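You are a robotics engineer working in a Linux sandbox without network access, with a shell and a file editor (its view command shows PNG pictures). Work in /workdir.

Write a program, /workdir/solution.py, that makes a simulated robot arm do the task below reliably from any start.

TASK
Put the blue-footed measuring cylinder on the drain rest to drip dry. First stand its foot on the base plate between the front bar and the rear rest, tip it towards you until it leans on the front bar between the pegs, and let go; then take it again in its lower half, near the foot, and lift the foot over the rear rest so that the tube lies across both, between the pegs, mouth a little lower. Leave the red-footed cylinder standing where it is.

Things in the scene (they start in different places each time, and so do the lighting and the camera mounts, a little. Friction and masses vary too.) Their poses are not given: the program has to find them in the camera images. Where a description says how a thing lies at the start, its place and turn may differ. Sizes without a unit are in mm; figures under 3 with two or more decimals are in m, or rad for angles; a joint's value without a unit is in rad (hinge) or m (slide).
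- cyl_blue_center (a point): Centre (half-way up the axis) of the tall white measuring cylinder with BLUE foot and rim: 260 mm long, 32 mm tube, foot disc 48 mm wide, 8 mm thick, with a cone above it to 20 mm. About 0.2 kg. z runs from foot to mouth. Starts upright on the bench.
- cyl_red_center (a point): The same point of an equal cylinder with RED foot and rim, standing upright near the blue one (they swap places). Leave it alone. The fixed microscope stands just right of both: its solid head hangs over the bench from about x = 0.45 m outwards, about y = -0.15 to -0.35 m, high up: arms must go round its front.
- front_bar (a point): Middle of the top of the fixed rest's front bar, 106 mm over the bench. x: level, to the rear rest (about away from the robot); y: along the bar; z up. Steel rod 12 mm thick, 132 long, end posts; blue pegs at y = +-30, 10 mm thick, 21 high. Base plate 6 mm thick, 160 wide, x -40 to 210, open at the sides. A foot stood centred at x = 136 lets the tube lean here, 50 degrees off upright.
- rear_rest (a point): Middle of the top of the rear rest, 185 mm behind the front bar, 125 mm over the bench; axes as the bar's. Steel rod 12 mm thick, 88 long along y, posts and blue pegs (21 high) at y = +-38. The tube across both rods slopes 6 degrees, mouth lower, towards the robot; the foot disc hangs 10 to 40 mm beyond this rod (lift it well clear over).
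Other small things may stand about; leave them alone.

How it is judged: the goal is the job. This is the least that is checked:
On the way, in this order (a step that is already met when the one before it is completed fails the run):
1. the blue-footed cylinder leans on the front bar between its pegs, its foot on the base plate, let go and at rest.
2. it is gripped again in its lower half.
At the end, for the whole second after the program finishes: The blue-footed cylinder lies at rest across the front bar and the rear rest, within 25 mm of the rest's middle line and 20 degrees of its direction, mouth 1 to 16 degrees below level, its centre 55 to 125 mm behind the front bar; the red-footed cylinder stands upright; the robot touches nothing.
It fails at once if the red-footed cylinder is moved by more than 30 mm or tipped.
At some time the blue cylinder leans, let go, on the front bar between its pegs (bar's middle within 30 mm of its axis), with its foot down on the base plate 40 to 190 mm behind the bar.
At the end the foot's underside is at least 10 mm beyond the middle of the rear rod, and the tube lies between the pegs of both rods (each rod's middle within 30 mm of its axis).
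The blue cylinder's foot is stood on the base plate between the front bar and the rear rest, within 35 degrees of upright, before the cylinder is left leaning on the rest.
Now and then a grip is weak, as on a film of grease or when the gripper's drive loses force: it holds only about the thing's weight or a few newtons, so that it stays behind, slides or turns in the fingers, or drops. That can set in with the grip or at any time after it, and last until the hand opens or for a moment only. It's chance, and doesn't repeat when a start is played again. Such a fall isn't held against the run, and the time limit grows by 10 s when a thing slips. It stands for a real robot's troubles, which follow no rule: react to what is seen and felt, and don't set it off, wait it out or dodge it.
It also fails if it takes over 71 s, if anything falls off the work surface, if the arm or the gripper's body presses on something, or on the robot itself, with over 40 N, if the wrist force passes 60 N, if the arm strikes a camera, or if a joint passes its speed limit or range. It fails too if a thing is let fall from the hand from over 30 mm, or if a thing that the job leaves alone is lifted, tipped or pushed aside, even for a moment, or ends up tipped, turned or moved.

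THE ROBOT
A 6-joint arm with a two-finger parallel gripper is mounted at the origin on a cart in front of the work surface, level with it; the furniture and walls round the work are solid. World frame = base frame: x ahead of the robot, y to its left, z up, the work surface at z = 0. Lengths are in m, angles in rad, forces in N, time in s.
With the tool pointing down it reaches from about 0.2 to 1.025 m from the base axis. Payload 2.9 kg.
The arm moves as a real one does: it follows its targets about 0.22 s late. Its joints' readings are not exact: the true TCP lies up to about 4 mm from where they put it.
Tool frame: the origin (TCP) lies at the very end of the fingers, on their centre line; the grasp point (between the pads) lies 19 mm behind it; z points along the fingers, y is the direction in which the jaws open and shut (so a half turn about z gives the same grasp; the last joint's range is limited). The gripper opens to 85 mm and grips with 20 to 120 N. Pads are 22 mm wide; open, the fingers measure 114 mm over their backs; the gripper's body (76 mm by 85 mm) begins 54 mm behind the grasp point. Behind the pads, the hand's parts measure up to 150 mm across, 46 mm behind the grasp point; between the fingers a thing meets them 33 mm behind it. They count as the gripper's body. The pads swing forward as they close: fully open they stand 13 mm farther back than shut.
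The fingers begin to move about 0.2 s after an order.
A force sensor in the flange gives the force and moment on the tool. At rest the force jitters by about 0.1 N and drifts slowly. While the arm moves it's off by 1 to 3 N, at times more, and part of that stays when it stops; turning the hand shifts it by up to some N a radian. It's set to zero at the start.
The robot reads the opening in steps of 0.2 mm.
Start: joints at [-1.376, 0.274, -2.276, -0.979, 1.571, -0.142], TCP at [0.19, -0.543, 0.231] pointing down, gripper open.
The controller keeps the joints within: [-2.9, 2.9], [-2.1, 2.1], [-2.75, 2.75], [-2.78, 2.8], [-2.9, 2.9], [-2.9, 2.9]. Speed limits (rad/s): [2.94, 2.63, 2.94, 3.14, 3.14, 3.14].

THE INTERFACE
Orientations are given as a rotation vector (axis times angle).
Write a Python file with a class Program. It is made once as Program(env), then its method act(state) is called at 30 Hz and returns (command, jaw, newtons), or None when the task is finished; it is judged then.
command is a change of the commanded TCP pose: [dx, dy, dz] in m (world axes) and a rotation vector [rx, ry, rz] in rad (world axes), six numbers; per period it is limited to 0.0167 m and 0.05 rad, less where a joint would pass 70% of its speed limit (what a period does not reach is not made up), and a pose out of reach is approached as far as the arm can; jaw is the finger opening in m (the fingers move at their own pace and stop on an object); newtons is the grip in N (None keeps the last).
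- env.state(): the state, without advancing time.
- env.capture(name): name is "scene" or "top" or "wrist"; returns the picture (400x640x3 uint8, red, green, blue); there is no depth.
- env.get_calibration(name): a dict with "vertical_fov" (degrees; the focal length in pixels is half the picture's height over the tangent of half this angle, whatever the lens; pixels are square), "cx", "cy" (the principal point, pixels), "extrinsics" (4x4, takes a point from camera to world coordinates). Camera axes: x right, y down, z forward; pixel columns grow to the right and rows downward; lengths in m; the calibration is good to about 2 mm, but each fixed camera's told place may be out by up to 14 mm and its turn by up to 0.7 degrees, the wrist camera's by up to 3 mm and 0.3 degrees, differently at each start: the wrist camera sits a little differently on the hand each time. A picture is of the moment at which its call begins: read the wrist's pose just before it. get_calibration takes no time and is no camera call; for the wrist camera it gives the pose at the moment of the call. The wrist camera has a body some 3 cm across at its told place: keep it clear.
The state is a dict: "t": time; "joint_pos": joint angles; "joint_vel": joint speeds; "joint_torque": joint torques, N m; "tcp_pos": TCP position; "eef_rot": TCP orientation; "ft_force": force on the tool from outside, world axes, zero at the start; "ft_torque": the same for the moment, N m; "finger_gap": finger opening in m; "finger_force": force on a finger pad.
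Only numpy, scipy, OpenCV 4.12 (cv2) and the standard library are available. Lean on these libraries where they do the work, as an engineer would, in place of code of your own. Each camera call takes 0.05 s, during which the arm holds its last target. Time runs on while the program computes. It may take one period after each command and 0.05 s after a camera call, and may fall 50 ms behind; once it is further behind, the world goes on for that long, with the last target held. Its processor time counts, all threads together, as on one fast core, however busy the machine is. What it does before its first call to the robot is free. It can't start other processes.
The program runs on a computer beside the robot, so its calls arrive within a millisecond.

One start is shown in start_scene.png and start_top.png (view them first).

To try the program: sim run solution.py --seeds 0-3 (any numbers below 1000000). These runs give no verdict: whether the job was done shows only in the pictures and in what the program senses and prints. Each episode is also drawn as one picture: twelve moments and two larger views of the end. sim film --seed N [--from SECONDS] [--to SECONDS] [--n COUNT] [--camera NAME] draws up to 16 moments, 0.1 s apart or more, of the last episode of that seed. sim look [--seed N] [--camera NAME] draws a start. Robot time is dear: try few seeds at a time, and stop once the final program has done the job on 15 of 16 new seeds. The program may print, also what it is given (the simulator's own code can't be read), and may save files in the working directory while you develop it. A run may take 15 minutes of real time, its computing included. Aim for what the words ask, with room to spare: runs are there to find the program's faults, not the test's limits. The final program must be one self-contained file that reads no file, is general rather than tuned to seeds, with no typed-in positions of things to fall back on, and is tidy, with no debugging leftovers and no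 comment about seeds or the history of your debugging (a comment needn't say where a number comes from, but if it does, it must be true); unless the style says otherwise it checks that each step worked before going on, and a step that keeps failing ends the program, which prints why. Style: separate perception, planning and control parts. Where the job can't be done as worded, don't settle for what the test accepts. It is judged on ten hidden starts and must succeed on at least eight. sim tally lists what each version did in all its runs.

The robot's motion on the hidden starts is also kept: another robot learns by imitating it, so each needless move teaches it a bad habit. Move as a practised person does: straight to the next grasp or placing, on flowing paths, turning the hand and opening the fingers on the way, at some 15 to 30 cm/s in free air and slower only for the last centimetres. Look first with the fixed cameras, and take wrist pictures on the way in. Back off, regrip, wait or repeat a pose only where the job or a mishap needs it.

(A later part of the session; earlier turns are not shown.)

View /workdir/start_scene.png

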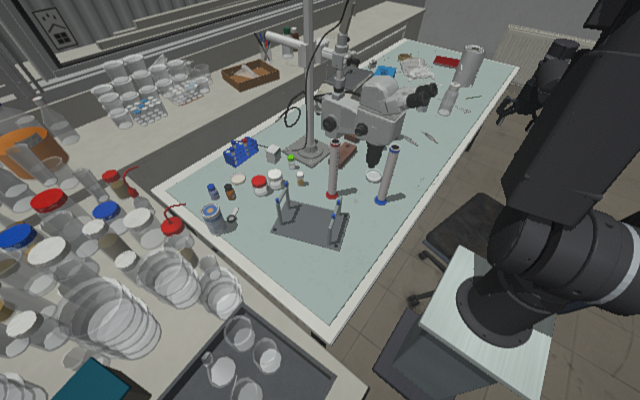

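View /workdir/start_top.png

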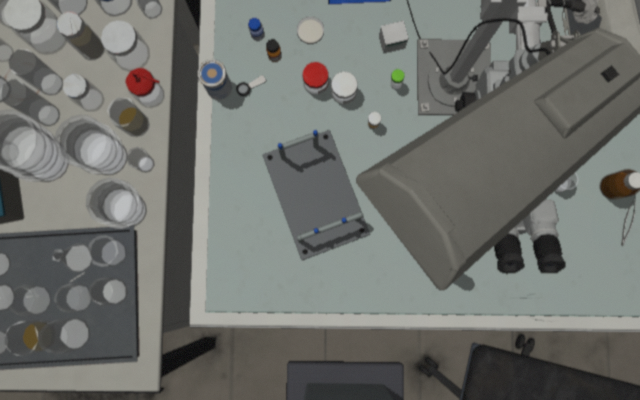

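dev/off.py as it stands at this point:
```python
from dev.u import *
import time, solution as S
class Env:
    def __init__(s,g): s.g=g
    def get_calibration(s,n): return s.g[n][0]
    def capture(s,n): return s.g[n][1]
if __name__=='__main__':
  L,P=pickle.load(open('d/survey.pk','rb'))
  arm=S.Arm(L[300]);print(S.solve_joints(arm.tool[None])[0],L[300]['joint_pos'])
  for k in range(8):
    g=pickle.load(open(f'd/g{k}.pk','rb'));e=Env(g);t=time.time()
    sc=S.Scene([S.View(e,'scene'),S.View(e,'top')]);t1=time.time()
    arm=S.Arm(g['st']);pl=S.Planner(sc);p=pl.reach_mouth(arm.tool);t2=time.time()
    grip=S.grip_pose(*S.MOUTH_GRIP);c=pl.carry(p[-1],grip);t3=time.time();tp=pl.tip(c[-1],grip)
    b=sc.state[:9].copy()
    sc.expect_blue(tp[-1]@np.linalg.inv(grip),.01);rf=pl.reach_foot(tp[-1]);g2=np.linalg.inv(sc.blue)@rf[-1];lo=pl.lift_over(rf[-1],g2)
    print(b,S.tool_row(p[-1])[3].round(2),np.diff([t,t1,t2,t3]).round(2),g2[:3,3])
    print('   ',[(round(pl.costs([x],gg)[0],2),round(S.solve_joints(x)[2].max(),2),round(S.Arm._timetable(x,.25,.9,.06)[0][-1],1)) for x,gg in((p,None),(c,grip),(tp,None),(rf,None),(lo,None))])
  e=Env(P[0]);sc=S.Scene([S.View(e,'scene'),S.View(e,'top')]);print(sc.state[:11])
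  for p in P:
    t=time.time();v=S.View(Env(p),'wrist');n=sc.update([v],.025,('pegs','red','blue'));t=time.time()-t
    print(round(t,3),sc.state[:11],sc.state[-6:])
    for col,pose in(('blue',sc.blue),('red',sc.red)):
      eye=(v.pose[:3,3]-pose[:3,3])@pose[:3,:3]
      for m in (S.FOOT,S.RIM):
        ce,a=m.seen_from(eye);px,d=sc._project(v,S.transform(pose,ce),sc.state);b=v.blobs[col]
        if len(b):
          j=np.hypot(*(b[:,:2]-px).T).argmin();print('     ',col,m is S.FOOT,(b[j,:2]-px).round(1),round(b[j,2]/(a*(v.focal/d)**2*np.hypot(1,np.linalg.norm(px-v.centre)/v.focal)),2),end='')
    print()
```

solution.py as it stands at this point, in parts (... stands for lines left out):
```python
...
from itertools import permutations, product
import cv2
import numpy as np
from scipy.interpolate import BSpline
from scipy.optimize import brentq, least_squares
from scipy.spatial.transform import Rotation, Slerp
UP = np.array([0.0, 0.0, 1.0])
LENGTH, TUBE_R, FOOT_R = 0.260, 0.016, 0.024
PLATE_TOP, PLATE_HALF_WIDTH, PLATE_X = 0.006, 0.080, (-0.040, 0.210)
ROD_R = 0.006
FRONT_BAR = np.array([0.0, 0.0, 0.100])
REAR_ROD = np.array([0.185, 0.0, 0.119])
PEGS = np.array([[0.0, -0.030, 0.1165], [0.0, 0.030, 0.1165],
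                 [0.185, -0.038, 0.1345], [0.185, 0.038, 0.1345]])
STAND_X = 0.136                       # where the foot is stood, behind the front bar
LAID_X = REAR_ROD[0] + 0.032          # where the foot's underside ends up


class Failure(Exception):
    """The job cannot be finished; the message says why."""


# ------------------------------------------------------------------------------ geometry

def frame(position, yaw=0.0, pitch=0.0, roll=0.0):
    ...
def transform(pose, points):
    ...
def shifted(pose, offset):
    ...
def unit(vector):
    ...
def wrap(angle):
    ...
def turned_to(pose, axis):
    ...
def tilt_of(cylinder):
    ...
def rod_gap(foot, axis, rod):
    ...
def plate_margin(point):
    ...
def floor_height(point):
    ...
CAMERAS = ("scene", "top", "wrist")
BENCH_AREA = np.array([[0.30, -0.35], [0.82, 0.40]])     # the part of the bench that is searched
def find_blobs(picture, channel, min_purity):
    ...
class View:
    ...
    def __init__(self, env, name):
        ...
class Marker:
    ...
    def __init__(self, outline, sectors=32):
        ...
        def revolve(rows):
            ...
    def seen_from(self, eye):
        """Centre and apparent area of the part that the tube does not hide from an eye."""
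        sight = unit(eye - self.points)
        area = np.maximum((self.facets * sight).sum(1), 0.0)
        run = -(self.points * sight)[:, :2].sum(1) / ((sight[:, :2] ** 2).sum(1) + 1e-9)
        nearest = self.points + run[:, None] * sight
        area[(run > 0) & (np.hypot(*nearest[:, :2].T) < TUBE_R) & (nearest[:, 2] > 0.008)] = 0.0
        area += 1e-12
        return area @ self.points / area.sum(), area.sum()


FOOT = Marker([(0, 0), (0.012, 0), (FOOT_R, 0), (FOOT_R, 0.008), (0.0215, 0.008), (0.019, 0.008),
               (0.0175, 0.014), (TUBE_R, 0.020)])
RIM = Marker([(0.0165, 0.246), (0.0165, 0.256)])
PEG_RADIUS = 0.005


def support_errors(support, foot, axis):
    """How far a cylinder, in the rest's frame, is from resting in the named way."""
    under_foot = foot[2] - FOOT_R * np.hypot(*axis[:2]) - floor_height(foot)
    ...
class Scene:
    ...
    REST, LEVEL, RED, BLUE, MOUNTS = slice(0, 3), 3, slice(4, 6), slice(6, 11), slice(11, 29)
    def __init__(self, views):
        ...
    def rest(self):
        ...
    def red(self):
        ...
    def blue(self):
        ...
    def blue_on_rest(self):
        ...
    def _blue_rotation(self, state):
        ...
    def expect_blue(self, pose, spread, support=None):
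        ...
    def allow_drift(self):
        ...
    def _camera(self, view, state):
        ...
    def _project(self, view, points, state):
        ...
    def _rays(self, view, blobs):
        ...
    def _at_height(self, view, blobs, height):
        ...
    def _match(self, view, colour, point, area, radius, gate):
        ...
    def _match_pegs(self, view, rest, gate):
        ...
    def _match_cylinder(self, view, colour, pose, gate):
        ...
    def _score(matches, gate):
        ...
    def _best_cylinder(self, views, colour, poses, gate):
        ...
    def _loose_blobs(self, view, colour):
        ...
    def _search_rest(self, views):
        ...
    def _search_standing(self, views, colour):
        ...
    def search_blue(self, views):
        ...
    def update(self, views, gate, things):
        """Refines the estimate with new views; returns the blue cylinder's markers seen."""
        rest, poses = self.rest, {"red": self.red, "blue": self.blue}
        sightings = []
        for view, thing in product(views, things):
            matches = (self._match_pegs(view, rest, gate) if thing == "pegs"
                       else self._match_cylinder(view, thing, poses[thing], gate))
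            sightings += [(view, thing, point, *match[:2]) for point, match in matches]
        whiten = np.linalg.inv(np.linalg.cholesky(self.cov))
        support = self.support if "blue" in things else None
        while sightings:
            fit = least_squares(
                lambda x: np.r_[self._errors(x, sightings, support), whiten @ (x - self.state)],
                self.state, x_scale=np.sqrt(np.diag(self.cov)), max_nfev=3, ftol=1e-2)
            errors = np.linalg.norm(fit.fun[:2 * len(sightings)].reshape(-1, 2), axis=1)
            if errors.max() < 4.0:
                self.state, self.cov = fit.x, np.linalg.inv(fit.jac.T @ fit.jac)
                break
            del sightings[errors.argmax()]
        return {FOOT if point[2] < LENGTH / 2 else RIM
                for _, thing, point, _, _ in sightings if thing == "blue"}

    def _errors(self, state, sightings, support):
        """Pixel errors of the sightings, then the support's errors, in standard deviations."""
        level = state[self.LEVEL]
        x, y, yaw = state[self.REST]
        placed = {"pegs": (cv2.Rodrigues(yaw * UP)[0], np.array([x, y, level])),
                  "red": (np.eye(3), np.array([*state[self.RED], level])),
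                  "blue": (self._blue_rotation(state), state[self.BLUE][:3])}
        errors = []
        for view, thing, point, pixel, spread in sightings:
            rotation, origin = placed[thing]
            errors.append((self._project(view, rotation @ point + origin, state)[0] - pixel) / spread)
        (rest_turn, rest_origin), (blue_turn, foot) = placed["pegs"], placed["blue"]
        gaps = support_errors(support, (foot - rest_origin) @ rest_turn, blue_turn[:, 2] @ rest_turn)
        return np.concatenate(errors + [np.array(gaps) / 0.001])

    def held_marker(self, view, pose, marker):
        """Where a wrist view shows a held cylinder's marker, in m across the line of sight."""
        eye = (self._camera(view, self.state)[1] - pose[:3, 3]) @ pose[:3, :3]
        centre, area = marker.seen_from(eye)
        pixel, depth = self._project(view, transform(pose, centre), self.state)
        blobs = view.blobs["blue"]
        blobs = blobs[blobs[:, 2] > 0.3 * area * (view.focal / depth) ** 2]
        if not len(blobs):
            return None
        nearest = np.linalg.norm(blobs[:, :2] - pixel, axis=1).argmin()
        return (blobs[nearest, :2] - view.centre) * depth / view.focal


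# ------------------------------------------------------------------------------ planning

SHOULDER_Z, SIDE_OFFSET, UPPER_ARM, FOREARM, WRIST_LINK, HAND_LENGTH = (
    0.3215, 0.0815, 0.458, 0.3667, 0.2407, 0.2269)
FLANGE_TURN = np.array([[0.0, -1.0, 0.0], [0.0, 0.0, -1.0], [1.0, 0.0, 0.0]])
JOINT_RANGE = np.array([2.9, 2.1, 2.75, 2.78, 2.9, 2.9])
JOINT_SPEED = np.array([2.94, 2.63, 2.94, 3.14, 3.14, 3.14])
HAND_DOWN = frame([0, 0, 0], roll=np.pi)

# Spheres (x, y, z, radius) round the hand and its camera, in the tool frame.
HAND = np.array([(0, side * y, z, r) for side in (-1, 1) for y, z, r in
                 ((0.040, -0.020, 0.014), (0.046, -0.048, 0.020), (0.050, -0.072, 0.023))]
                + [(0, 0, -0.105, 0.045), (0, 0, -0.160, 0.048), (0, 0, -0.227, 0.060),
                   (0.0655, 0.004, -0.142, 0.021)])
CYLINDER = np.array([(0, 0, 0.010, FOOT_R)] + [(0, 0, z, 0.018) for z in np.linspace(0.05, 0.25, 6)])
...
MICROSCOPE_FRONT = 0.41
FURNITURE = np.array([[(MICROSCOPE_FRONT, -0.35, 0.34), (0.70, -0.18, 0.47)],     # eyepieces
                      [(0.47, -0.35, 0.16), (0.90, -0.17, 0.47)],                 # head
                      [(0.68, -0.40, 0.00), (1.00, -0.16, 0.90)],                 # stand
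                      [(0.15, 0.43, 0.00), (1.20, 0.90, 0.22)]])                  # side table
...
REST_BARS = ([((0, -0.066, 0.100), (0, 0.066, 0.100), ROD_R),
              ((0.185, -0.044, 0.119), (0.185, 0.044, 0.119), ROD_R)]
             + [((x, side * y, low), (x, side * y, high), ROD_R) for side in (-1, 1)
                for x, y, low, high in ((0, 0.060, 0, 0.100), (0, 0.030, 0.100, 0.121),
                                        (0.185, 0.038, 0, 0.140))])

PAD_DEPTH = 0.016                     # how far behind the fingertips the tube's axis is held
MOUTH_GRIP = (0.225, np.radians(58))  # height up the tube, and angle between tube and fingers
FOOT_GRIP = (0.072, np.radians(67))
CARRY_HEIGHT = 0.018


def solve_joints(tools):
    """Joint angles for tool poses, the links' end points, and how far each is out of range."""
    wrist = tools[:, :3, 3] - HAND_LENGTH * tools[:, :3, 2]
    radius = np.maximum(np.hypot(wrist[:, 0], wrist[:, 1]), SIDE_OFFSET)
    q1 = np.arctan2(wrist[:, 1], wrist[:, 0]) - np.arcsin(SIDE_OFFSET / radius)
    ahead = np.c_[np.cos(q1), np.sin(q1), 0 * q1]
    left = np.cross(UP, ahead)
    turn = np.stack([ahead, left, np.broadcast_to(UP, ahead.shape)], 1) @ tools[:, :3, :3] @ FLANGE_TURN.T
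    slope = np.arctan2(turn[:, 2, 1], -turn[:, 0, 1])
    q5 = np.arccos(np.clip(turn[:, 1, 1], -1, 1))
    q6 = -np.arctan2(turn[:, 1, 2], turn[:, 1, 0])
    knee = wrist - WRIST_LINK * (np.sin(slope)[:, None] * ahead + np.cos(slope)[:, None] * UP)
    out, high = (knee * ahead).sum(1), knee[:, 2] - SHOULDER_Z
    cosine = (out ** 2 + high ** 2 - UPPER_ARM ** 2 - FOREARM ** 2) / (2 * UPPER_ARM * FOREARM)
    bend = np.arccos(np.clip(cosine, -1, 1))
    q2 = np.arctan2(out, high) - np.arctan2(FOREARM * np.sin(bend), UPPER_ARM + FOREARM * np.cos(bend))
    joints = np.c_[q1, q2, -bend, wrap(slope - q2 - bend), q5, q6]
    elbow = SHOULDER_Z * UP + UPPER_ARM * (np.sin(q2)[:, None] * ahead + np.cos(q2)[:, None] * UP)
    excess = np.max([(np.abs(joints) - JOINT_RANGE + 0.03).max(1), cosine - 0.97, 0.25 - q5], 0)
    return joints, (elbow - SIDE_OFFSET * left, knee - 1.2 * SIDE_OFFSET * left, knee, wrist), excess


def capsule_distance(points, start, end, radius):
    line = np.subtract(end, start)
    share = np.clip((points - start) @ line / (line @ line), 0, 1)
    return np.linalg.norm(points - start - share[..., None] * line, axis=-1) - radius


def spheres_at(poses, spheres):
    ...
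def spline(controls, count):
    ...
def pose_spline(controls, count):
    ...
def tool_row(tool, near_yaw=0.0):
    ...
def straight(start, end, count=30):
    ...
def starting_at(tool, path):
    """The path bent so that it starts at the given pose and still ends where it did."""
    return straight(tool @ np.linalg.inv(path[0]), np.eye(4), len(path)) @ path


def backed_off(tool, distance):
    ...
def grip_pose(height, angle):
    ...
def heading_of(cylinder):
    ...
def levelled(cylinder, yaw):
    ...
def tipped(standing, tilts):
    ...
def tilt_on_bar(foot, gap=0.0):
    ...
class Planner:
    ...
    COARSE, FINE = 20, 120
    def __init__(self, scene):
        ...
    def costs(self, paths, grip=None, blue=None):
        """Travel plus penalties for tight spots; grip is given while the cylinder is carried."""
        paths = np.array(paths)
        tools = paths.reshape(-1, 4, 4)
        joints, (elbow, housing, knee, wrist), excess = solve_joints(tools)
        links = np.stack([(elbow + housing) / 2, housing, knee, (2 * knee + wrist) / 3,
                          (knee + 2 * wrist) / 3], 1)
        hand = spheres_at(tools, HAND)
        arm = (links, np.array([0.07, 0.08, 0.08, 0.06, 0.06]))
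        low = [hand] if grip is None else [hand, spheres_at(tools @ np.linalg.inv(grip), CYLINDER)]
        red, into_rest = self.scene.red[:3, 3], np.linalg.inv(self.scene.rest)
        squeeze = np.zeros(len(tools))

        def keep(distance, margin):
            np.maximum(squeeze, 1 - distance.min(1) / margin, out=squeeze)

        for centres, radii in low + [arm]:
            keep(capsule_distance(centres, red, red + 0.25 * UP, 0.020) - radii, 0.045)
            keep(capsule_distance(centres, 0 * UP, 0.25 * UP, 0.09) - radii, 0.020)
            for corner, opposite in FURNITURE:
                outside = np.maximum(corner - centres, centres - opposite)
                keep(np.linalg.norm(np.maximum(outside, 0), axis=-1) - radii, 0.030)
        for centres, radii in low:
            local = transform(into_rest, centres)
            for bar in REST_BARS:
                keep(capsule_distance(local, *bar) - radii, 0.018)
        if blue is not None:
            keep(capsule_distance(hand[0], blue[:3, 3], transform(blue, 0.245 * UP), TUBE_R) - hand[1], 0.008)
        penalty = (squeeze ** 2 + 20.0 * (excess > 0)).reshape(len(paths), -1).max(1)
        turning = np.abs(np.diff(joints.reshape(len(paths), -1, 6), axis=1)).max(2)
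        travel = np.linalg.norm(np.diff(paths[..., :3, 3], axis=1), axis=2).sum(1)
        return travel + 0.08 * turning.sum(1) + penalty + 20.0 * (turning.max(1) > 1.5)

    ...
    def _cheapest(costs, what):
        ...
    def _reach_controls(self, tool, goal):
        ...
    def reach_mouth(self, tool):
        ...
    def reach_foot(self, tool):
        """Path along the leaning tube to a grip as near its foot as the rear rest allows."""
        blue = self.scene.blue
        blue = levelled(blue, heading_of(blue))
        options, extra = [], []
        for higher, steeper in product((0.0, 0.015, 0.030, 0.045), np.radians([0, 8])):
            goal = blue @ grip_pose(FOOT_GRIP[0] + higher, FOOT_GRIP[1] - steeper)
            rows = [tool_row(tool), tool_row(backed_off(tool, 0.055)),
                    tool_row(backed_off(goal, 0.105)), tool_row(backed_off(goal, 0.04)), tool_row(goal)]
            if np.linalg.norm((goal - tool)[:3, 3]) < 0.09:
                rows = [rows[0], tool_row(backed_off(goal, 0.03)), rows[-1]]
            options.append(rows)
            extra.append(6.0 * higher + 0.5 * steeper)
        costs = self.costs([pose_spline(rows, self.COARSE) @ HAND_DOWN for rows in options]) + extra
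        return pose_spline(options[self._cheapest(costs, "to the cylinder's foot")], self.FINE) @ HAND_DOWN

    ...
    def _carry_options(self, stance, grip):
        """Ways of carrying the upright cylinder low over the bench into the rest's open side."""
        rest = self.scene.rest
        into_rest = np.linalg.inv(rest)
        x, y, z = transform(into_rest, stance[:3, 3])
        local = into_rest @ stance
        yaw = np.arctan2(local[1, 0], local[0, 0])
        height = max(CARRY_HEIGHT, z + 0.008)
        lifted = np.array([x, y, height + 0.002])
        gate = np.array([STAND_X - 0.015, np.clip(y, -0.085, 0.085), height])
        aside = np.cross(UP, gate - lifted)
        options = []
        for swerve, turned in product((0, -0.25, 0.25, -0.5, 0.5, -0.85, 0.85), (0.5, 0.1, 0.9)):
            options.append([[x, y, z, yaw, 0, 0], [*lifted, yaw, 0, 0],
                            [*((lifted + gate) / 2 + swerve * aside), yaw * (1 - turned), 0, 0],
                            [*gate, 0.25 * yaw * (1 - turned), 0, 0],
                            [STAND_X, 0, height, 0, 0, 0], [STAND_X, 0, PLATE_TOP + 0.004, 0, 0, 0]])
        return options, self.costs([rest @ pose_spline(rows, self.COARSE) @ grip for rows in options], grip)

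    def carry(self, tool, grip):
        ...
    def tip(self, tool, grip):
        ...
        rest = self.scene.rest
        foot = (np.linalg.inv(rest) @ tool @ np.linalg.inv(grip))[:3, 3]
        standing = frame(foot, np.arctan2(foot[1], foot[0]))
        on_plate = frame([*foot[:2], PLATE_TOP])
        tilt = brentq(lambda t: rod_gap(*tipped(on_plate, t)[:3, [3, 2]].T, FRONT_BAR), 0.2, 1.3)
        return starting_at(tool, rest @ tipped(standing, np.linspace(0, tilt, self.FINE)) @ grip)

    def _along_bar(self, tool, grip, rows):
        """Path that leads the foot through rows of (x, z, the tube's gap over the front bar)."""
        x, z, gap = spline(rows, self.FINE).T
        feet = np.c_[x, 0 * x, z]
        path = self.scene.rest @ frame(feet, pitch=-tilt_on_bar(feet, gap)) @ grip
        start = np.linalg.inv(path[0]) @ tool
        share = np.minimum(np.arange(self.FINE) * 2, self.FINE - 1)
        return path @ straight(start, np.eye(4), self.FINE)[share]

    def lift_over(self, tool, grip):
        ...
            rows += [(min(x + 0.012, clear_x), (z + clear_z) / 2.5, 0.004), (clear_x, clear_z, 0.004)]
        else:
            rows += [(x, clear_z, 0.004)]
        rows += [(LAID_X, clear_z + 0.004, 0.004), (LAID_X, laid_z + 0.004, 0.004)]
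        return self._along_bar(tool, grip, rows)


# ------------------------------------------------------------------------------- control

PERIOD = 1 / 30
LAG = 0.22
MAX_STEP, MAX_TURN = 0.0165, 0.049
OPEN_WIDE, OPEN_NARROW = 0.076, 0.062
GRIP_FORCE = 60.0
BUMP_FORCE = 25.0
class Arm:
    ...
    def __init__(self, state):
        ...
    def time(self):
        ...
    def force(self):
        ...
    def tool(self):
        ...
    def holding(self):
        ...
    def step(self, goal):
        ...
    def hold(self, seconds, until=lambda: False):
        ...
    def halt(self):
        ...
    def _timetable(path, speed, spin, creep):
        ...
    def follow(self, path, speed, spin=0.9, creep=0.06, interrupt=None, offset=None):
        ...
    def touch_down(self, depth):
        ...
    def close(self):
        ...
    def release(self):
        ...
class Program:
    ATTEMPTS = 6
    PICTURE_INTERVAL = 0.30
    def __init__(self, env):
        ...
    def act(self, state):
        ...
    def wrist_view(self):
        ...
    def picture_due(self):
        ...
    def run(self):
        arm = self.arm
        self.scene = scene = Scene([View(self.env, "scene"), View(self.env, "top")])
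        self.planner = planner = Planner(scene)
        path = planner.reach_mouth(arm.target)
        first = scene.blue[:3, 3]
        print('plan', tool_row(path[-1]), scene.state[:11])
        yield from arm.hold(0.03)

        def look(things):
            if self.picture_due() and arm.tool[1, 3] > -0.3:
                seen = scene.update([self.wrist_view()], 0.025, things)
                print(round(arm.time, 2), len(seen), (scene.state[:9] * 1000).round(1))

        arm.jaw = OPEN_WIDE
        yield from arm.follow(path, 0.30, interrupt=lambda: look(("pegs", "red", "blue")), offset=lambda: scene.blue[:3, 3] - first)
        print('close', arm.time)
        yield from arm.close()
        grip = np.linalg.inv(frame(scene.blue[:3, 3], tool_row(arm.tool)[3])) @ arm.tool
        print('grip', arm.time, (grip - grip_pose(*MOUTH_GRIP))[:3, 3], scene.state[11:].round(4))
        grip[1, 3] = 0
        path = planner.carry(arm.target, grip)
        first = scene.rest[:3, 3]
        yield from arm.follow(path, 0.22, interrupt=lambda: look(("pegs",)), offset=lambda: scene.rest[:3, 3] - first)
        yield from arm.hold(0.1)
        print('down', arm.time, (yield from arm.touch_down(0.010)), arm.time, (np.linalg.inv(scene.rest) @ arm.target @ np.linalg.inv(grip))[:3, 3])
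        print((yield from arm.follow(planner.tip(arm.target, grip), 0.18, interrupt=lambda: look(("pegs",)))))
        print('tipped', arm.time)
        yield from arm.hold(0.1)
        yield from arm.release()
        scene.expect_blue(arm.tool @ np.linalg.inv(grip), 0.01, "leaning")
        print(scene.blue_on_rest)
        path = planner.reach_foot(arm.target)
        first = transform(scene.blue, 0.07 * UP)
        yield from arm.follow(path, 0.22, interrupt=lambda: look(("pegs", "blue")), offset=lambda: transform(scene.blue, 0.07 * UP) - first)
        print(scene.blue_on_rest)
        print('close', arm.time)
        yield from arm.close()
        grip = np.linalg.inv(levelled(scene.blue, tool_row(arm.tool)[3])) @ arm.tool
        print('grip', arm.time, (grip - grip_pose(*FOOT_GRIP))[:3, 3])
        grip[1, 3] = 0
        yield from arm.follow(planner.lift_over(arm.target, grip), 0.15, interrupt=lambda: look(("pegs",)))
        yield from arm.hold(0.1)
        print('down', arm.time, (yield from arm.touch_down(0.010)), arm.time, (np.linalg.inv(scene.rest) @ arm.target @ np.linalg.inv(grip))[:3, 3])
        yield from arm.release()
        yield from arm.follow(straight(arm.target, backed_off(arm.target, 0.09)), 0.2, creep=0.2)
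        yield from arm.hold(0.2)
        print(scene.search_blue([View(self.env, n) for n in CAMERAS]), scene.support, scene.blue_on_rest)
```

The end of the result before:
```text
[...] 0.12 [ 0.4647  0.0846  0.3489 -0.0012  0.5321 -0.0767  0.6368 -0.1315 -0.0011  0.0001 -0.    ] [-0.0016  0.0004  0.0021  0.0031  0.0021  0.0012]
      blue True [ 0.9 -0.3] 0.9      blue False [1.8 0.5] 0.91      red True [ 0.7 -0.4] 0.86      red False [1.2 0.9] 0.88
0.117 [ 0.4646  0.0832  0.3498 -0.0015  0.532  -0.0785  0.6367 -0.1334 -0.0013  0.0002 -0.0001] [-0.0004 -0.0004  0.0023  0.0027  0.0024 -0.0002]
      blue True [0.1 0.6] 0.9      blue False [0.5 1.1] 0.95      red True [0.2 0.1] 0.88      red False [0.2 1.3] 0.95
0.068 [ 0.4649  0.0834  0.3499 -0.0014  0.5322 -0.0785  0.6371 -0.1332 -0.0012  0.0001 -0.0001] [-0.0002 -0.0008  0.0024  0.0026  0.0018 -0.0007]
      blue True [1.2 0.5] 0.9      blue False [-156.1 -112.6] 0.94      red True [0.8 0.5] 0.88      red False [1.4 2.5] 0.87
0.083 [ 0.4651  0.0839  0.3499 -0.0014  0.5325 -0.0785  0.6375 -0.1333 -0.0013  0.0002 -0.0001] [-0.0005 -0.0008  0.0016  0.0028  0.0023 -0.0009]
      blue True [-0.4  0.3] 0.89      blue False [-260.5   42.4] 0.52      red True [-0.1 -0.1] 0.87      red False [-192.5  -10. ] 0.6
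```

```bash
cd /workdir; python3 - <<'E'
import re
s=open('solution.py').read()
old=s[s.index("        whiten = np.linalg.inv(np.linalg.cholesky"):s.index("    def held_marker")]
new='''        whiten = np.linalg.inv(np.linalg.cholesky(self.cov))
        while sightings:
            errors = self._error_function(sightings, self.support if "blue" in things else None)
            fit = least_squares(lambda x: np.r_[errors(x), whiten @ (x - self.state)], self.state,
                                method="lm", x_scale=np.sqrt(np.diag(self.cov)), ftol=1.0)
            misses = np.linalg.norm(fit.fun[:2 * len(sightings)].reshape(-1, 2), axis=1)
            if misses.max() < 4.0:
                self.state, self.cov = fit.x, np.linalg.inv(fit.jac.T @ fit.jac)
                break
            del sightings[misses.argmax()]
        return {FOOT if point[2] < LENGTH / 2 else RIM
                for _, thing, point, _, _ in sightings if thing == "blue"}

    def _error_function(self, sightings, support):
        """Maps a state to the sightings' and the support's errors, in standard deviations."""
        views, things, points, pixels, spreads = zip(*sightings)
        owner = [("pegs", "red", "blue").index(thing) for thing in things]
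        points, pixels, spreads = np.array(points), np.array(pixels), np.array(spreads)[:, None]
        groups = {view: np.array([other is view for other in views]) for view in views}

        def errors(state):
            (x, y, yaw), level = state[self.REST], state[self.LEVEL]
            turns = np.array([cv2.Rodrigues(yaw * UP)[0], np.eye(3), self._blue_rotation(state)])
            origins = np.array([(x, y, level), (*state[self.RED], level), state[self.BLUE][:3]])
            world = np.einsum("nij,nj->ni", turns[owner], points) + origins[owner]
            projected = np.empty_like(pixels)
            for view, members in groups.items():
                projected[members] = self._project(view, world[members], state)[0]
            gaps = support_errors(support, (origins[2] - origins[0]) @ turns[0], turns[2][:, 2] @ turns[0])
            return np.concatenate([((projected - pixels) / spreads).ravel(), np.array(gaps) / 0.001])

        return errors

'''
s=s.replace(old,new).replace('''self.state,
                                method="lm", x_scale=np.sqrt(np.diag(self.cov)), ftol=1.0)''','''self.state,
                                x_scale=np.sqrt(np.diag(self.cov)), max_nfev=2)''')
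s=s.replace("(0.0165, 0.246), (0.0165, 0.256)","(0.0165, 0.248), (0.0165, 0.257)")
open('solution.py','w').write(s)
E
sed -i "s/    print(b,S.tool_row/    print(np.abs(S.solve_joints(lo)[0]).max(0))\n&/" dev/off.py
python3 -m dev.off 2>&1 | sed 's/np.float64//g'
```

```text
[[ 0.2098 -0.2697 -2.1063 -0.1488  1.0024  0.3316]] [ 0.2098 -0.2695 -2.1064 -0.1492  1.0024  0.3316]
[0.2504 1.1449 2.4741 2.616  1.672  0.1475]
[ 0.4725  0.1883  0.3745 -0.0003  0.4694  0.0191  0.6196 -0.0887 -0.0003] 0.79 [0.05 0.11 0.02] [-0.0147 -0.      0.0657]
    [((1.27), (-0.27), (4.5)), ((0.4), (-0.41), (2.0)), ((0.35), (-0.18), (1.8)), ((0.37), (-0.18), (1.6)), ((0.36), (-0.13), (2.1))]
[0.2594 1.1504 2.5129 2.639  1.7878 0.3212]
[ 0.4659  0.1722  0.5276 -0.0001  0.4409 -0.0744  0.7156 -0.1084 -0.0001] 1.24 [0.06 0.07 0.02] [-0.0147  0.      0.0657]
    [((1.32), (-0.27), (4.7)), ((0.49), (-0.38), (2.1)), ((0.35), (-0.14), (1.8)), ((0.33), (-0.14), (1.6)), ((0.32), (-0.11), (2.1))]
[0.3503 1.1027 2.4141 2.4963 1.793  0.3307]
[ 0.4848  0.2255  0.6309 -0.0003  0.4948 -0.0106  0.5848 -0.1029 -0.0003] 0.79 [0.05 0.12 0.02] [-0.0147  0.      0.0657]
    [((1.22), (-0.27), (4.3)), ((0.51), (-0.33), (2.3)), ((0.35), (-0.24), (1.9)), ((0.33), (-0.24), (1.6)), ((0.31), (-0.25), (2.1))]
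[0.0854 1.1986 2.5819 2.7517 1.7851 0.3162]
[ 0.4617  0.0876  0.3459  0.0001  0.5283 -0.0732  0.6317 -0.1267  0.0001] 1.24 [0.05 0.09 0.02] [-0.0147 -0.      0.0657]
    [((1.57), (-0.27), (4.4)), ((0.78), (-0.37), (1.9)), ((0.35), (-0.07), (1.8)), ((0.33), (-0.07), (1.6)), ((20.33), (0.0), (2.2))]
[0.2474 1.113  2.4025 2.5165 1.6717 0.1476]
[ 0.5     0.1936  0.373  -0.      0.4636 -0.0261  0.5847 -0.0028  0.    ] 0.33 [0.05 0.16 0.02] [-0.0147 -0.      0.0657]
    [((1.3), (-0.27), (4.5)), ((0.31), (-0.3), (1.6)), ((0.35), (-0.25), (1.9)), ((0.33), (-0.25), (1.6)), ((0.32), (-0.23), (2.1))]
[0.2795 1.1034 2.3776 2.4804 1.694  0.1809]
[ 0.5045  0.2087  0.4339 -0.0002  0.6421 -0.0087  0.4363 -0.1117 -0.0001] 1.47 [0.05 0.11 0.02] [-0.0147 -0.      0.0657]
    [((1.09), (-0.07), (4.5)), ((0.72), (-0.07), (2.7)), ((0.36), (-0.26), (1.9)), ((0.33), (-0.27), (1.6)), ((0.31), (-0.27), (2.1))]
[0.2532 1.1176 2.4364 2.5438 1.7425 0.2529]
[ 0.492   0.1829  0.4672  0.0003  0.6765 -0.0664  0.5757 -0.043   0.0003] 1.69 [0.05 0.07 0.02] [-0.0147  0.      0.0657]
    [((1.21), (-0.27), (4.7)), ((0.56), (-0.31), (2.7)), ((0.35), (-0.22), (1.8)), ((0.33), (-0.22), (1.6)), ((0.32), (-0.21), (2.1))]
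[0.2967 1.1179 2.4137 2.5321 1.6702 0.1453]
[ 0.4856  0.2169  0.4201 -0.0002  0.4161 -0.0499  0.591  -0.1128 -0.0002] 1.01 [0.05 0.09 0.02] [-0.0147 -0.      0.0657]
    [((1.21), (-0.27), (4.3)), ((0.52), (-0.32), (2.2)), ((0.35), (-0.24), (1.9)), ((0.33), (-0.24), (1.6)), ((0.32), (-0.22), (2.1))]
[ 0.4617  0.0877  0.3458  0.0001  0.5282 -0.0731  0.6318 -0.1267  0.0001  0.0001 -0.0001]
0.023 [ 0.4616  0.0862  0.3483 -0.0002  0.529  -0.0748  0.6323 -0.1283 -0.0002  0.     -0.0001] [-0.0001 -0.0001 -0.0002  0.0004 -0.0001  0.0005]
      blue True [ 0.  -0.1] 0.9      blue False [-10.8 -49.8] 3.12      red True [-0.6  0.2] 0.86      red False [ 0.4 -0.4] 0.92
0.024 [ 0.4621  0.0863  0.3457 -0.0004  0.5294 -0.075   0.633  -0.1291 -0.0004  0.0001  0.    ] [ 0.0001 -0.0001 -0.0003  0.0005  0.0001  0.0009]
      blue True [ 0.1 -0. ] 0.87      blue False [ 0.2 -0.2] 0.92      red True [-0.1  0.2] 0.85      red False [ 0.1 -0.2] 0.91
0.023 [ 0.4618  0.0835  0.346  -0.0003  0.5294 -0.0771  0.6331 -0.1317 -0.0002  0.0002  0.0002] [0.0009 0.0005 0.0005 0.0008 0.0015 0.0023]
      blue True [ 6.3 -1.5] 0.42      blue False [ 0.2 -0.8] 0.98      red True [ 0.1 -0.3] 0.86      red False [-0.  -0.5] 1.01
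0.022 [ 0.4646  0.0846  0.348  -0.0007  0.5321 -0.0761  0.6363 -0.1304 -0.0007  0.     -0.0002] [-0.0016 -0.      0.0023  0.0029  0.0016  0.0016]
      blue True [ 1.2 -1.7] 0.89      blue False [4.1 7.8] 0.47      red True [ 1.1 -1.2] 0.87      red False [ 1.5 -0.3] 1.01
0.022 [ 0.4652  0.0849  0.3487 -0.0012  0.5323 -0.0762  0.6368 -0.1311 -0.001   0.0001 -0.0002] [-0.002  -0.      0.0021  0.003   0.0021  0.0014]
      blue True [ 0.9 -0.5] 0.9      blue False [1.  0.1] 1.0      red True [ 0.7 -0.6] 0.86      red False [0.5 0.3] 0.97
0.024 [ 0.4649  0.0836  0.3498 -0.0014  0.5322 -0.0777  0.6368 -0.1326 -0.0012  0.0001 -0.0001] [-0.0007 -0.0005  0.002   0.0028  0.0024 -0.0001]
      blue True [0.4 0.7] 0.9      blue False [-0.1  0.9] 1.05      red True [0.4 0.2] 0.88      red False [-0.   0.9] 1.05
0.026 [ 0.4652  0.0838  0.3499 -0.0012  0.5325 -0.0778  0.6372 -0.1324 -0.0011 -0.     -0.0002] [-0.0005 -0.001   0.0022  0.0027  0.0016 -0.0008]
      blue True [1.4 0.5] 0.9      blue False [-157.4 -113.8] 1.03      red True [0.9 0.6] 0.88      red False [0.8 1.4] 0.96
0.022 [ 0.4653  0.0841  0.35   -0.0013  0.5328 -0.0778  0.6375 -0.1325 -0.0012  0.     -0.0001] [-0.0006 -0.001   0.0015  0.0028  0.002  -0.0011]
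      blue True [-0.2  0.3] 0.89      blue False [-263.2   43.1] 0.56      red True [0. 0.] 0.87      red False [-194.5   -9.8] 0.66
```

```bash
cd /workdir; cat > dev/ov.py <<'E'
from dev.u import *
import solution as S
L,P=pickle.load(open('d/survey.pk','rb'))
out=[]
for i,n in ((5,'top'),(6,'top'),(7,'top'),(2,'top'),(7,'scene'),(7+0,'top')):
    p=P[i];c,im=p[n];im=cv2.resize((255*(im/255)**.6).astype('u1'),None,fx=1.5,fy=1.5)
    q,(e,h,k,w),_=S.solve_joints(S.Arm(p['st']).tool[None]);q1=q[0,0];left=np.array([-np.sin(q1),np.cos(q1),0])
    e=e[0]+.0815*left
    for pt,col in ((e,(255,0,0)),(k[0],(0,255,0)),(w[0],(0,255,255)),(np.array([0,0,.3215])+.0815*left,(255,255,0))):
        for d in np.arange(-.25,.11,.05):
            u=pj(c,pt+d*left)*1.5;cv2.circle(im,tuple(u.astype(int).tolist()),6 if abs(d)<.01 else 3,col,-1)
    out.append(im)
    if len(out)==5:break
p=pickle.load(open('d/g0.pk','rb'))
sv('d/a.png',grid(out,2))
E
python3 -m dev.ov
```

View /workdir/d/a.png

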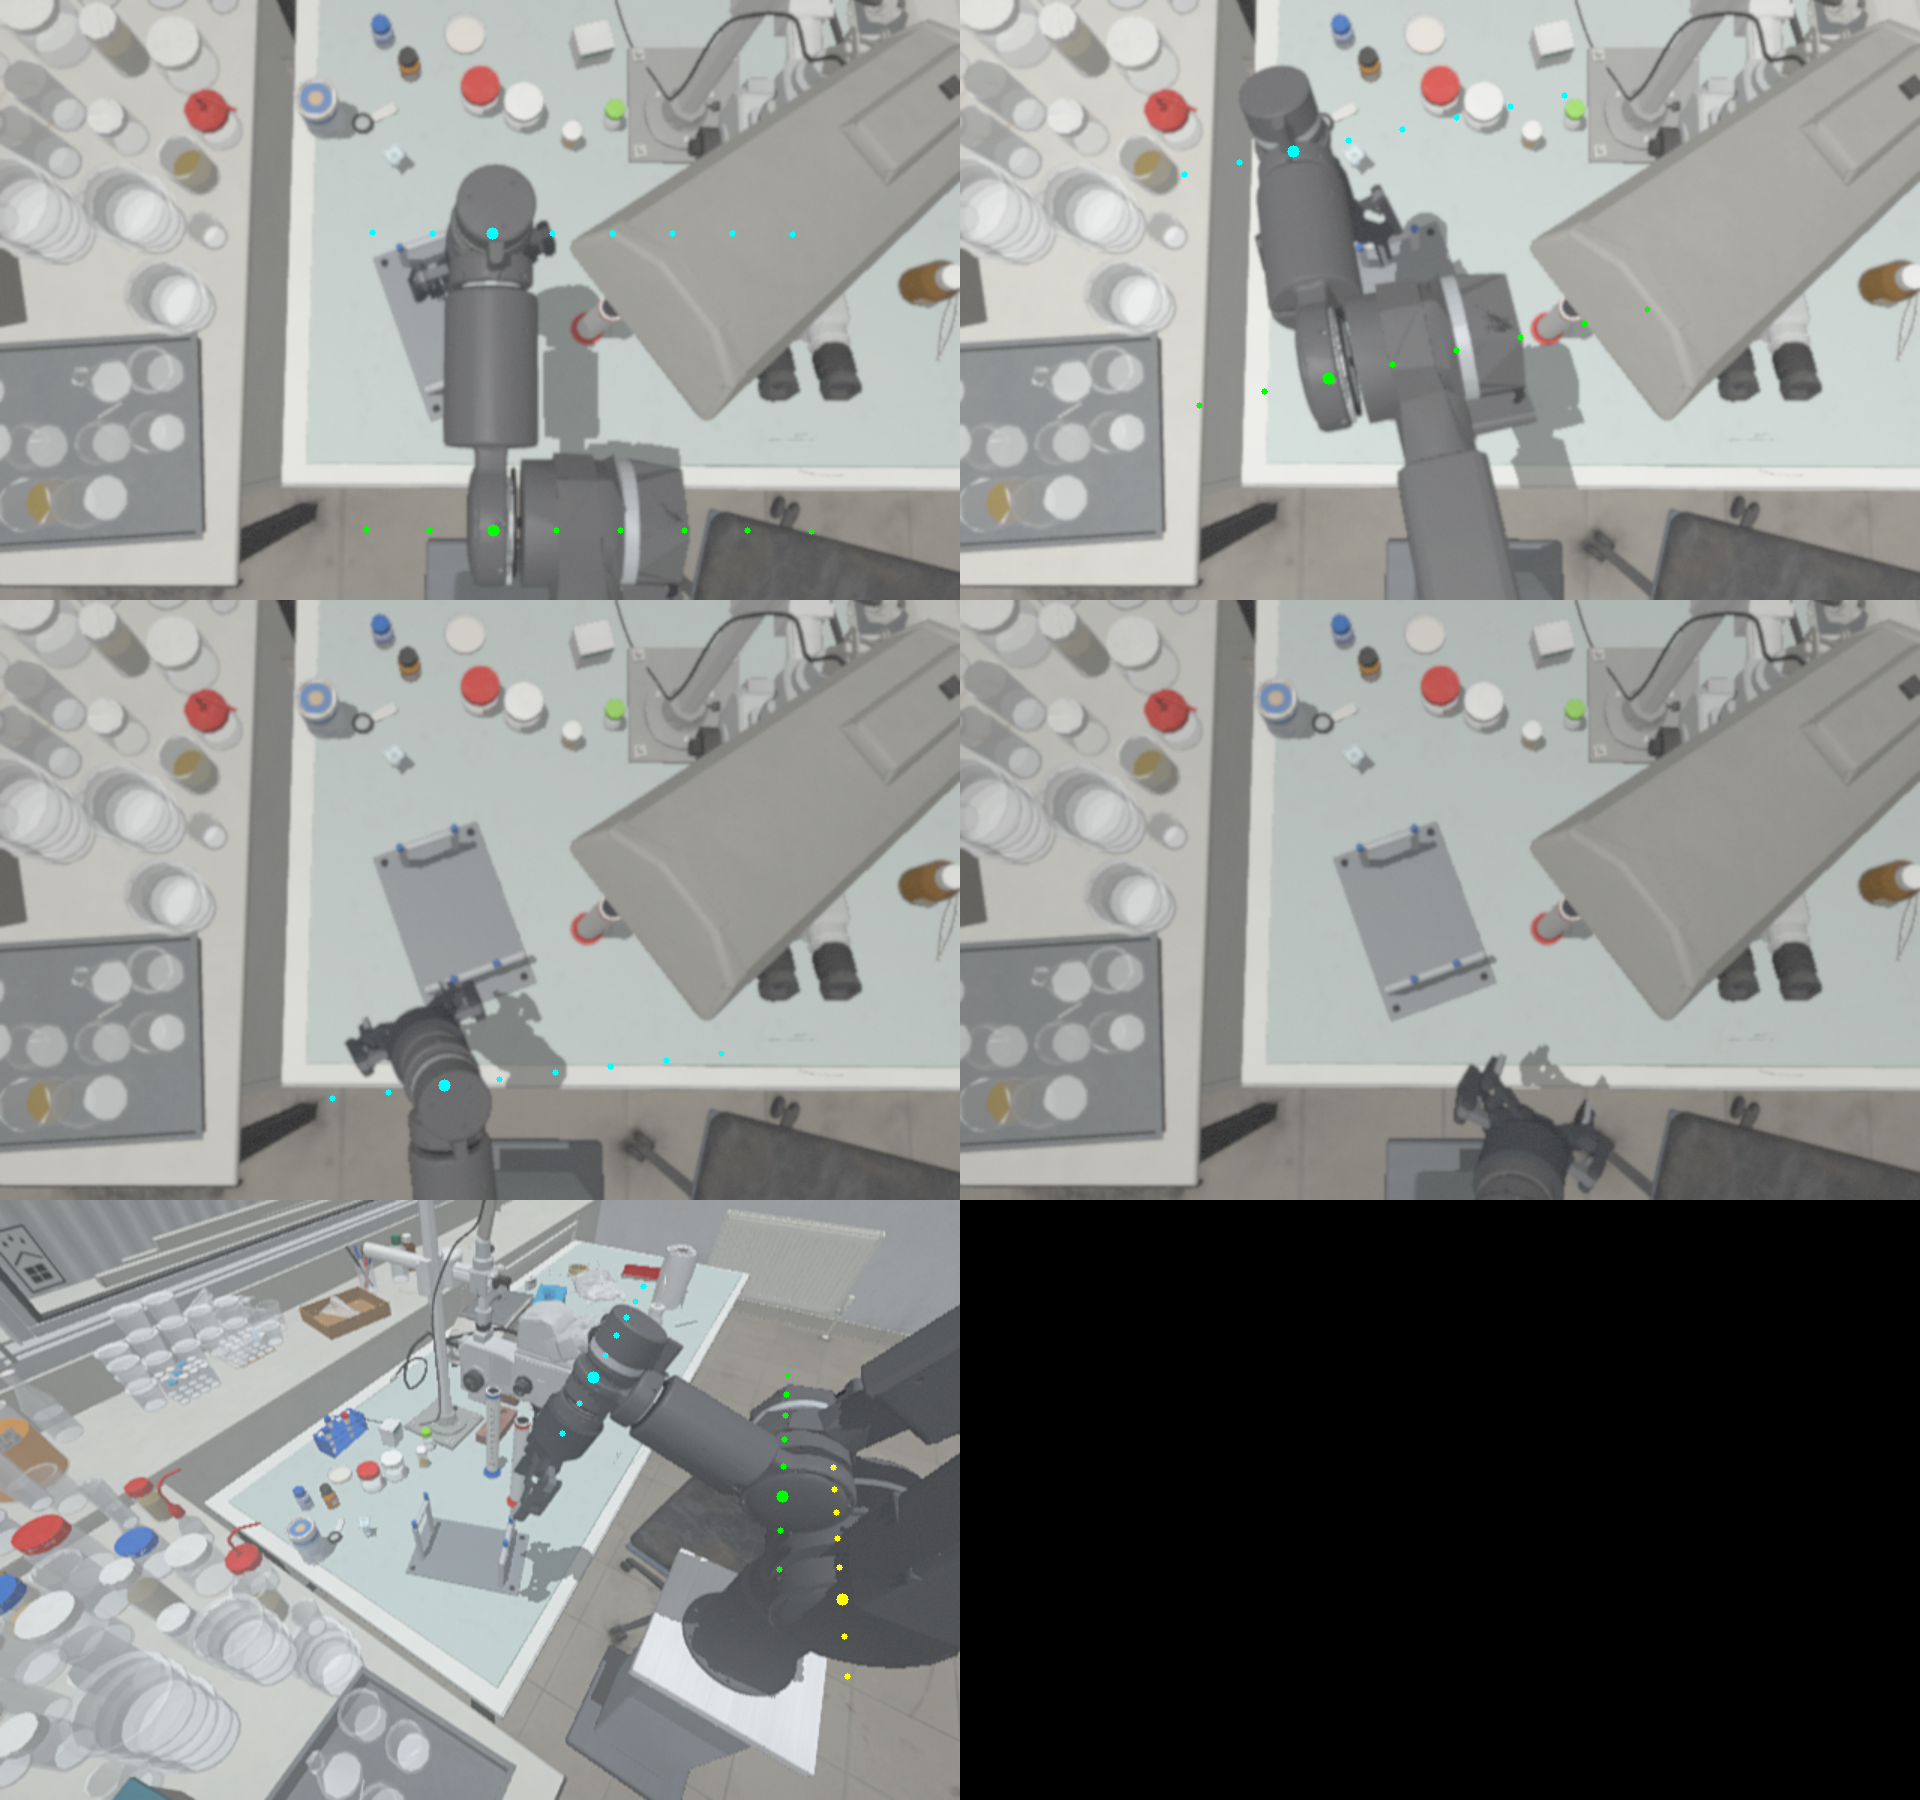

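```bash
cd /workdir; python3 - <<'E'
s=open('solution.py').read()
def rep(a,b):
    global s
    assert s.count(a)==1,a
    s=s.replace(a,b)
rep("return joints, (elbow - SIDE_OFFSET * left, knee - 1.2 * SIDE_OFFSET * left, knee, wrist), excess",
    "return joints, (elbow + SIDE_OFFSET * left, knee, wrist, left), excess")
rep('''        joints, (elbow, housing, knee, wrist), excess = solve_joints(tools)
        links = np.stack([(elbow + housing) / 2, housing, knee, (2 * knee + wrist) / 3,
                          (knee + 2 * wrist) / 3], 1)
        hand = spheres_at(tools, HAND)
        arm = (links, np.array([0.07, 0.08, 0.08, 0.06, 0.06]))
''','''        joints, (elbow, knee, wrist, left), excess = solve_joints(tools)
        links = np.stack([(2 * knee + wrist) / 3, (knee + 2 * wrist) / 3, knee, knee - 0.11 * left,
                          (elbow + knee) / 2 - 0.08 * left, elbow - 0.11 * left], 1)
        hand = spheres_at(tools, HAND)
        arm = (links, np.array([0.042, 0.042, 0.055, 0.065, 0.055, 0.075]))
''')
rep('''        for centres, radii in low + [arm]:
''','''        shoulder = SHOULDER_Z * UP + SIDE_OFFSET * left
        keep(capsule_distance(hand[0], shoulder[:, None], elbow[:, None], 0.065) - hand[1], 0.050)
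        for centres, radii in low + [arm]:
''')
rep('''    share = np.clip((points - start) @ line / (line @ line), 0, 1)
''','''    share = np.clip(((points - start) * line).sum(-1) / (line * line).sum(-1), 0, 1)
''')
rep("(0, 0, -0.227, 0.060),\n                   (0.0655, 0.004, -0.142, 0.021)","(0, 0, -0.227, 0.048),\n                   (0, 0, -0.275, 0.042), (0.0655, 0.004, -0.142, 0.020)")
rep("FOOT_GRIP = (0.072, np.radians(67))","FOOT_GRIPS = list(product((0.075, 0.088, 0.102, 0.118), np.radians([60, 67, 74, 81])))")
rep('''        for higher, steeper in product((0.0, 0.015, 0.030, 0.045), np.radians([0, 8])):
            goal = blue @ grip_pose(FOOT_GRIP[0] + higher, FOOT_GRIP[1] - steeper)
''','''        lift = self._lift(blue, self.COARSE)
        for height, angle in FOOT_GRIPS:
            goal = blue @ grip_pose(height, angle)
''')
rep('''            extra.append(6.0 * higher + 0.5 * steeper)
        costs = self.costs([pose_spline(rows, self.COARSE) @ HAND_DOWN for rows in options]) + extra
''','''        costs = (self.costs([pose_spline(rows, self.COARSE) @ HAND_DOWN for rows in options])
                 + self.costs([lift @ grip_pose(*grip) for grip in FOOT_GRIPS])
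                 + [6.0 * height for height, _ in FOOT_GRIPS])
''')
rep("options, extra = [], []","options = []")
a=s.index("    def _along_bar");b=s.index("# ------------------------------------------------------------------------------- control")
s=s[:a]+'''    def _along_bar(self, rows, count):
        """Cylinder poses that lead the foot along rows of (x, z, the tube's gap over the front bar)."""
        x, z, gap = spline(rows, count).T
        feet = np.c_[x, 0 * x, z]
        return self.scene.rest @ frame(feet, pitch=-tilt_on_bar(feet, gap))

    def _lift(self, cylinder, count):
        x, _, z = (np.linalg.inv(self.scene.rest) @ cylinder)[:3, 3]
        clear_x, clear_z = REAR_ROD[0] - 0.040, REAR_ROD[2] + ROD_R + FOOT_R + 0.020
        rows = [(x, z, 0.0)]
        if z < REAR_ROD[2]:
            rows += [(min(x + 0.012, clear_x), (z + clear_z) / 2.5, 0.004), (clear_x, clear_z, 0.008)]
        else:
            rows += [(x, clear_z, 0.004)]
        rows += [(LAID_X, clear_z + 0.004, 0.005), (LAID_X, LAID_Z + 0.004, 0.004)]
        return self._along_bar(rows, count)

    def lift_over(self, tool, grip):
        """Path that lifts the foot over the rear rod and ends with the tube just above both rods."""
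        return starting_at(tool, self._lift(tool @ np.linalg.inv(grip), self.FINE) @ grip)


'''+s[b:]
rep('''# where the foot's underside ends up
''','''# where the foot's underside ends up
LAID_SLOPE = np.arctan2(REAR_ROD[2] - FRONT_BAR[2], REAR_ROD[0])
LAID_Z = FRONT_BAR[2] + LAID_X * np.tan(LAID_SLOPE) + (TUBE_R + ROD_R) / np.cos(LAID_SLOPE)
''')
rep('''    return straight(tool @ np.linalg.inv(path[0]), np.eye(4), len(path)) @ path''',
'''    fading = straight(np.linalg.inv(path[0]) @ tool, np.eye(4), len(path))
    return path @ fading[np.minimum(2 * np.arange(len(path)), len(path) - 1)]''')
rep("and still ends where it did","and rejoins its course half-way")
rep("(grip - grip_pose(*FOOT_GRIP))[:3, 3]","grip[:3, 3], tool_row(arm.tool)")
open('solution.py','w').write(s)
E
python3 -m dev.off 2>&1 | sed 's/np.float64//g' | head -25
cat > dev/log.py <<'E'
import sys, pickle, numpy as np, os
sys.path.insert(0,'/workdir')
import importlib.util
sp=importlib.util.spec_from_file_location('sol','/workdir/solution.py');S=importlib.util.module_from_spec(sp);sp.loader.exec_module(S)
np.set_printoptions(suppress=True,precision=4,linewidth=170)
class Env:
    def __init__(s,e): s.e=e; s.f=None; s.t=0
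    def get_calibration(s,n):
        s.c=s.e.get_calibration(n)
        if s.f is None:
            s.id='%04d'%(int(abs(s.c['extrinsics'][0][3])*1e7)%10000); print('ID',s.id); s.f=open(f'/workdir/d/r{s.id}.pk','wb')
        return s.c
    def capture(s,n):
        im=s.e.capture(n); pickle.dump(('pic',n,s.t,s.c,im),s.f); return im
class Program:
    def __init__(s,env): s.env=Env(env); s.p=S.Program(s.env)
    def fault(s,st,c): return c
    def act(s,st):
        s.env.t=st['t']; c=s.p.act(st)
        if c is not None: c=s.fault(st,c)
        pickle.dump(('st',st,s.p.arm.target,c),s.env.f); s.env.f.flush()
        return c
E
cat >> dev/u.py <<'E'
def load(i):
    f=open(f'd/r{i}.pk','rb');st=[];pics=[]
    while True:
        try:r=pickle.load(f)
        except Exception:break
        (st if r[0]=='st' else pics).append(r[1:])
    return st,pics
def sheet(i,t0=0,t1=99,c=6,k=.5,cam='wrist'):
    L=[]
    for n,t,_,im in load(i)[1]:
        if t0<=t<=t1 and cam in(n,None):
            im=cv2.resize(im,None,fx=k,fy=k,interpolation=cv2.INTER_AREA);cv2.putText(im,'%.1f'%t,(3,15),0,.5,(255,255,0),2);L.append(im)
    sv('d/a.png',grid(L,c))
def trace(i,t0=0,t1=99,n=1):
    for s,T,c in load(i)[0][::n]:
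        if t0<=s['t']<=t1: print('%.2f'%s['t'],(s['tcp_pos']*1e3).round(1),((T[:3,3]-s['tcp_pos'])*1e3).round(1),'F',s['ft_force'].round(1),'M',s['ft_torque'].round(2),'%.1f %.1f'%(s['finger_gap']*1e3,s['finger_force']))
E
sim run dev/log.py --seeds 1
```

```text
[[ 0.2098 -0.2697 -2.1063 -0.1488  1.0024  0.3316]] [ 0.2098 -0.2695 -2.1064 -0.1492  1.0024  0.3316]
[0.2499 1.1212 2.4828 2.5804 1.6679 0.1484]
[ 0.4725  0.1883  0.3745 -0.0003  0.4694  0.0191  0.6196 -0.0887 -0.0003] 0.79 [0.09 0.2  0.03] [-0.0147 -0.      0.0687]
    [((1.25), (-0.27), (4.5)), ((0.4), (-0.41), (2.0)), ((0.35), (-0.18), (1.8)), ((0.33), (-0.18), (1.6)), ((0.31), (-0.17), (2.1))]
[0.2584 1.1261 2.5215 2.6032 1.7791 0.323 ]
[ 0.4659  0.1722  0.5276 -0.0001  0.4409 -0.0744  0.7156 -0.1084 -0.0001] 1.24 [0.09 0.14 0.03] [-0.0147 -0.      0.0687]
    [((1.31), (-0.27), (4.7)), ((0.49), (-0.38), (2.1)), ((0.35), (-0.14), (1.8)), ((0.33), (-0.14), (1.6)), ((0.33), (-0.15), (2.1))]
[0.3493 1.0792 2.4224 2.4601 1.7842 0.3324]
[ 0.4848  0.2255  0.6309 -0.0003  0.4948 -0.0106  0.5848 -0.1029 -0.0003] 0.79 [0.09 0.27 0.03] [-0.0147  0.      0.0687]
    [((1.21), (-0.27), (4.3)), ((0.51), (-0.33), (2.3)), ((0.35), (-0.24), (1.9)), ((0.33), (-0.24), (1.6)), ((0.3), (-0.29), (2.0))]
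[0.0946 1.0309 2.5878 2.484  1.7322 0.3157]
[ 0.4617  0.0876  0.3459  0.0001  0.5283 -0.0732  0.6317 -0.1267  0.0001] 1.24 [0.1  0.2  0.04] [-0.0154  0.      0.0706]
    [((1.57), (-0.27), (4.4)), ((0.78), (-0.37), (1.9)), ((0.35), (-0.07), (1.8)), ((0.35), (-0.07), (1.6)), ((0.32), (-0.13), (2.1))]
[0.247  1.0899 2.4111 2.4806 1.6677 0.1484]
[ 0.5     0.1936  0.373  -0.      0.4636 -0.0261  0.5847 -0.0028  0.    ] 0.33 [0.1  0.35 0.04] [-0.0147 -0.      0.0687]
    [((1.28), (-0.27), (4.5)), ((0.31), (-0.3), (1.6)), ((0.35), (-0.25), (1.9)), ((0.33), (-0.25), (1.6)), ((0.31), (-0.27), (2.1))]
[0.2729 1.192  2.3823 2.6337 1.7139 0.182 ]
[ 0.5045  0.2087  0.4339 -0.0002  0.6421 -0.0087  0.4363 -0.1117 -0.0001] 1.47 [0.09 0.21 0.04] [-0.0139 -0.      0.067 ]
    [((1.08), (-0.07), (4.5)), ((0.72), (-0.07), (2.7)), ((0.36), (-0.26), (1.9)), ((0.31), (-0.27), (1.6)), ((0.32), (-0.12), (2.0))]
[0.2525 1.094  2.4449 2.5077 1.7356 0.2543]
[ 0.492   0.1829  0.4672  0.0003  0.6765 -0.0664  0.5757 -0.043   0.0003] 1.69 [0.1  0.17 0.04] [-0.0147 -0.      0.0687]
    [((1.21), (-0.27), (4.7)), ((0.56), (-0.31), (2.7)), ((0.35), (-0.22), (1.8)), ((0.33), (-0.22), (1.6)), ((0.31), (-0.24), (2.1))]
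[0.2963 1.0946 2.4223 2.4962 1.6663 0.1461]
[ 0.4856  0.2169  0.4201 -0.0002  0.4161 -0.0499  0.591  -0.1128 -0.0002] 1.01 [0.12 0.31 0.04] [-0.0147 -0.      0.0687]
    [((1.19), (-0.27), (4.3)), ((0.52), (-0.32), (2.2)), ((0.35), (-0.24), (1.9)), ((0.33), (-0.24), (1.6)), ((0.31), (-0.25), (2.1))]
seed 1: ran (9.7 s, 0.05 s of it while the program computed)
  peaks (forces smoothed over 0.04 s; joint_speed as a share of its limit): {'wrist_N': 56.13, 'joint_speed': 0.42}
  printed:
    ID 3701
    plan [ 0.5752 -0.1125  0.2162  0.7854  1.0123 -0.    ] [ 0.4848  0.2255  0.6309 -0.0003  0.4948 -0.0106  0.5848 -0.1029 -0.0003 -0.     -0.0001]
    1.45 0 [ 483.2  219.1  630.8   -0.9  492.9  -18.9  583.3 -110.7   -0.8]
    1.77 0 [ 483.   218.1  630.8   -0.8  492.6  -20.2  583.1 -111.9   -0.8]
    2.08 0 [ 483.   218.1  630.8   -0.8  492.6  -20.2  583.1 -111.9   -0.8]
    2.4 0 [ 482.   217.9  630.7   -0.7  491.4  -20.3  582.  -112.    -0.7]
    2.72 1 [ 483.4  215.8  631.1    0.3  491.8  -22.5  587.3 -117.8    0.2]
    3.03 1 [ 483.3  215.4  630.9    1.2  492.3  -22.5  585.7 -118.4    1.2]
    3.35 1 [ 483.2  215.5  630.9    1.3  492.4  -22.5  585.1 -117.6    1.5]
    3.67 1 [ 483.   215.7  630.8    1.1  492.1  -22.3  584.7 -117.3    1.2]
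    close 3.9833
    grip 4.5833 [ 0.0001 -0.0007 -0.0004] [ 0.0054 -0.0017 -0.0066  0.0016  0.0038 -0.001   0.0079 -0.0034 -0.0007  0.0034  0.0077  0.0004 -0.     -0.001   0.0008  0.0013 -0.0015 -0.0018]
    4.62 0 [ 483.   215.7  630.8    1.1  492.1  -22.3  584.7 -117.3    1.2]
    4.93 0 [ 483.   215.7  630.8    1.1  492.1  -22.3  584.7 -117.3    1.2]
    5.25 0 [ 483.   215.7  630.8    1.1  492.1  -22.3  584.7 -117.3    1.2]
    5.57 0 [ 483.   215.7  630.8    1.1  492.1  -22.3  584.7 -117.3    1.2]
    5.88 0 [ 486.5  214.6  631.2    0.2  492.1  -22.3  584.6 -117.2    1.1]
    6.2 0 [ 486.4  214.8  630.4   -0.1  492.   -22.3  584.6 -117.4    1.1]
    6.52 0 [ 485.9  215.   630.1   -0.4  491.9  -22.4  584.6 -117.5    1.1]
    6.83 0 [ 485.8  215.   630.    -0.4  491.9  -22.4  584.6 -117.5    1.1]
    down 7.2167 True 7.75 [0.136  0.0001 0.0071]
    7.78 0 [ 485.6  215.1  630.    -0.5  491.9  -22.4  584.6 -117.5    1.1]
    False
    tipped 8.0
    [[ 1.     -0.0004 -0.0071  0.1383]
     [ 0.0004  1.      0.0014 -0.0011]
     [ 0.0071 -0.0014  1.      0.0071]
     [ 0.      0.      0.      1.    ]]
    Giving up: no clear path to the cylinder's foot.
seed 1 drawn, picture: /workdir/pics/film_10_1.png
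1 run
```

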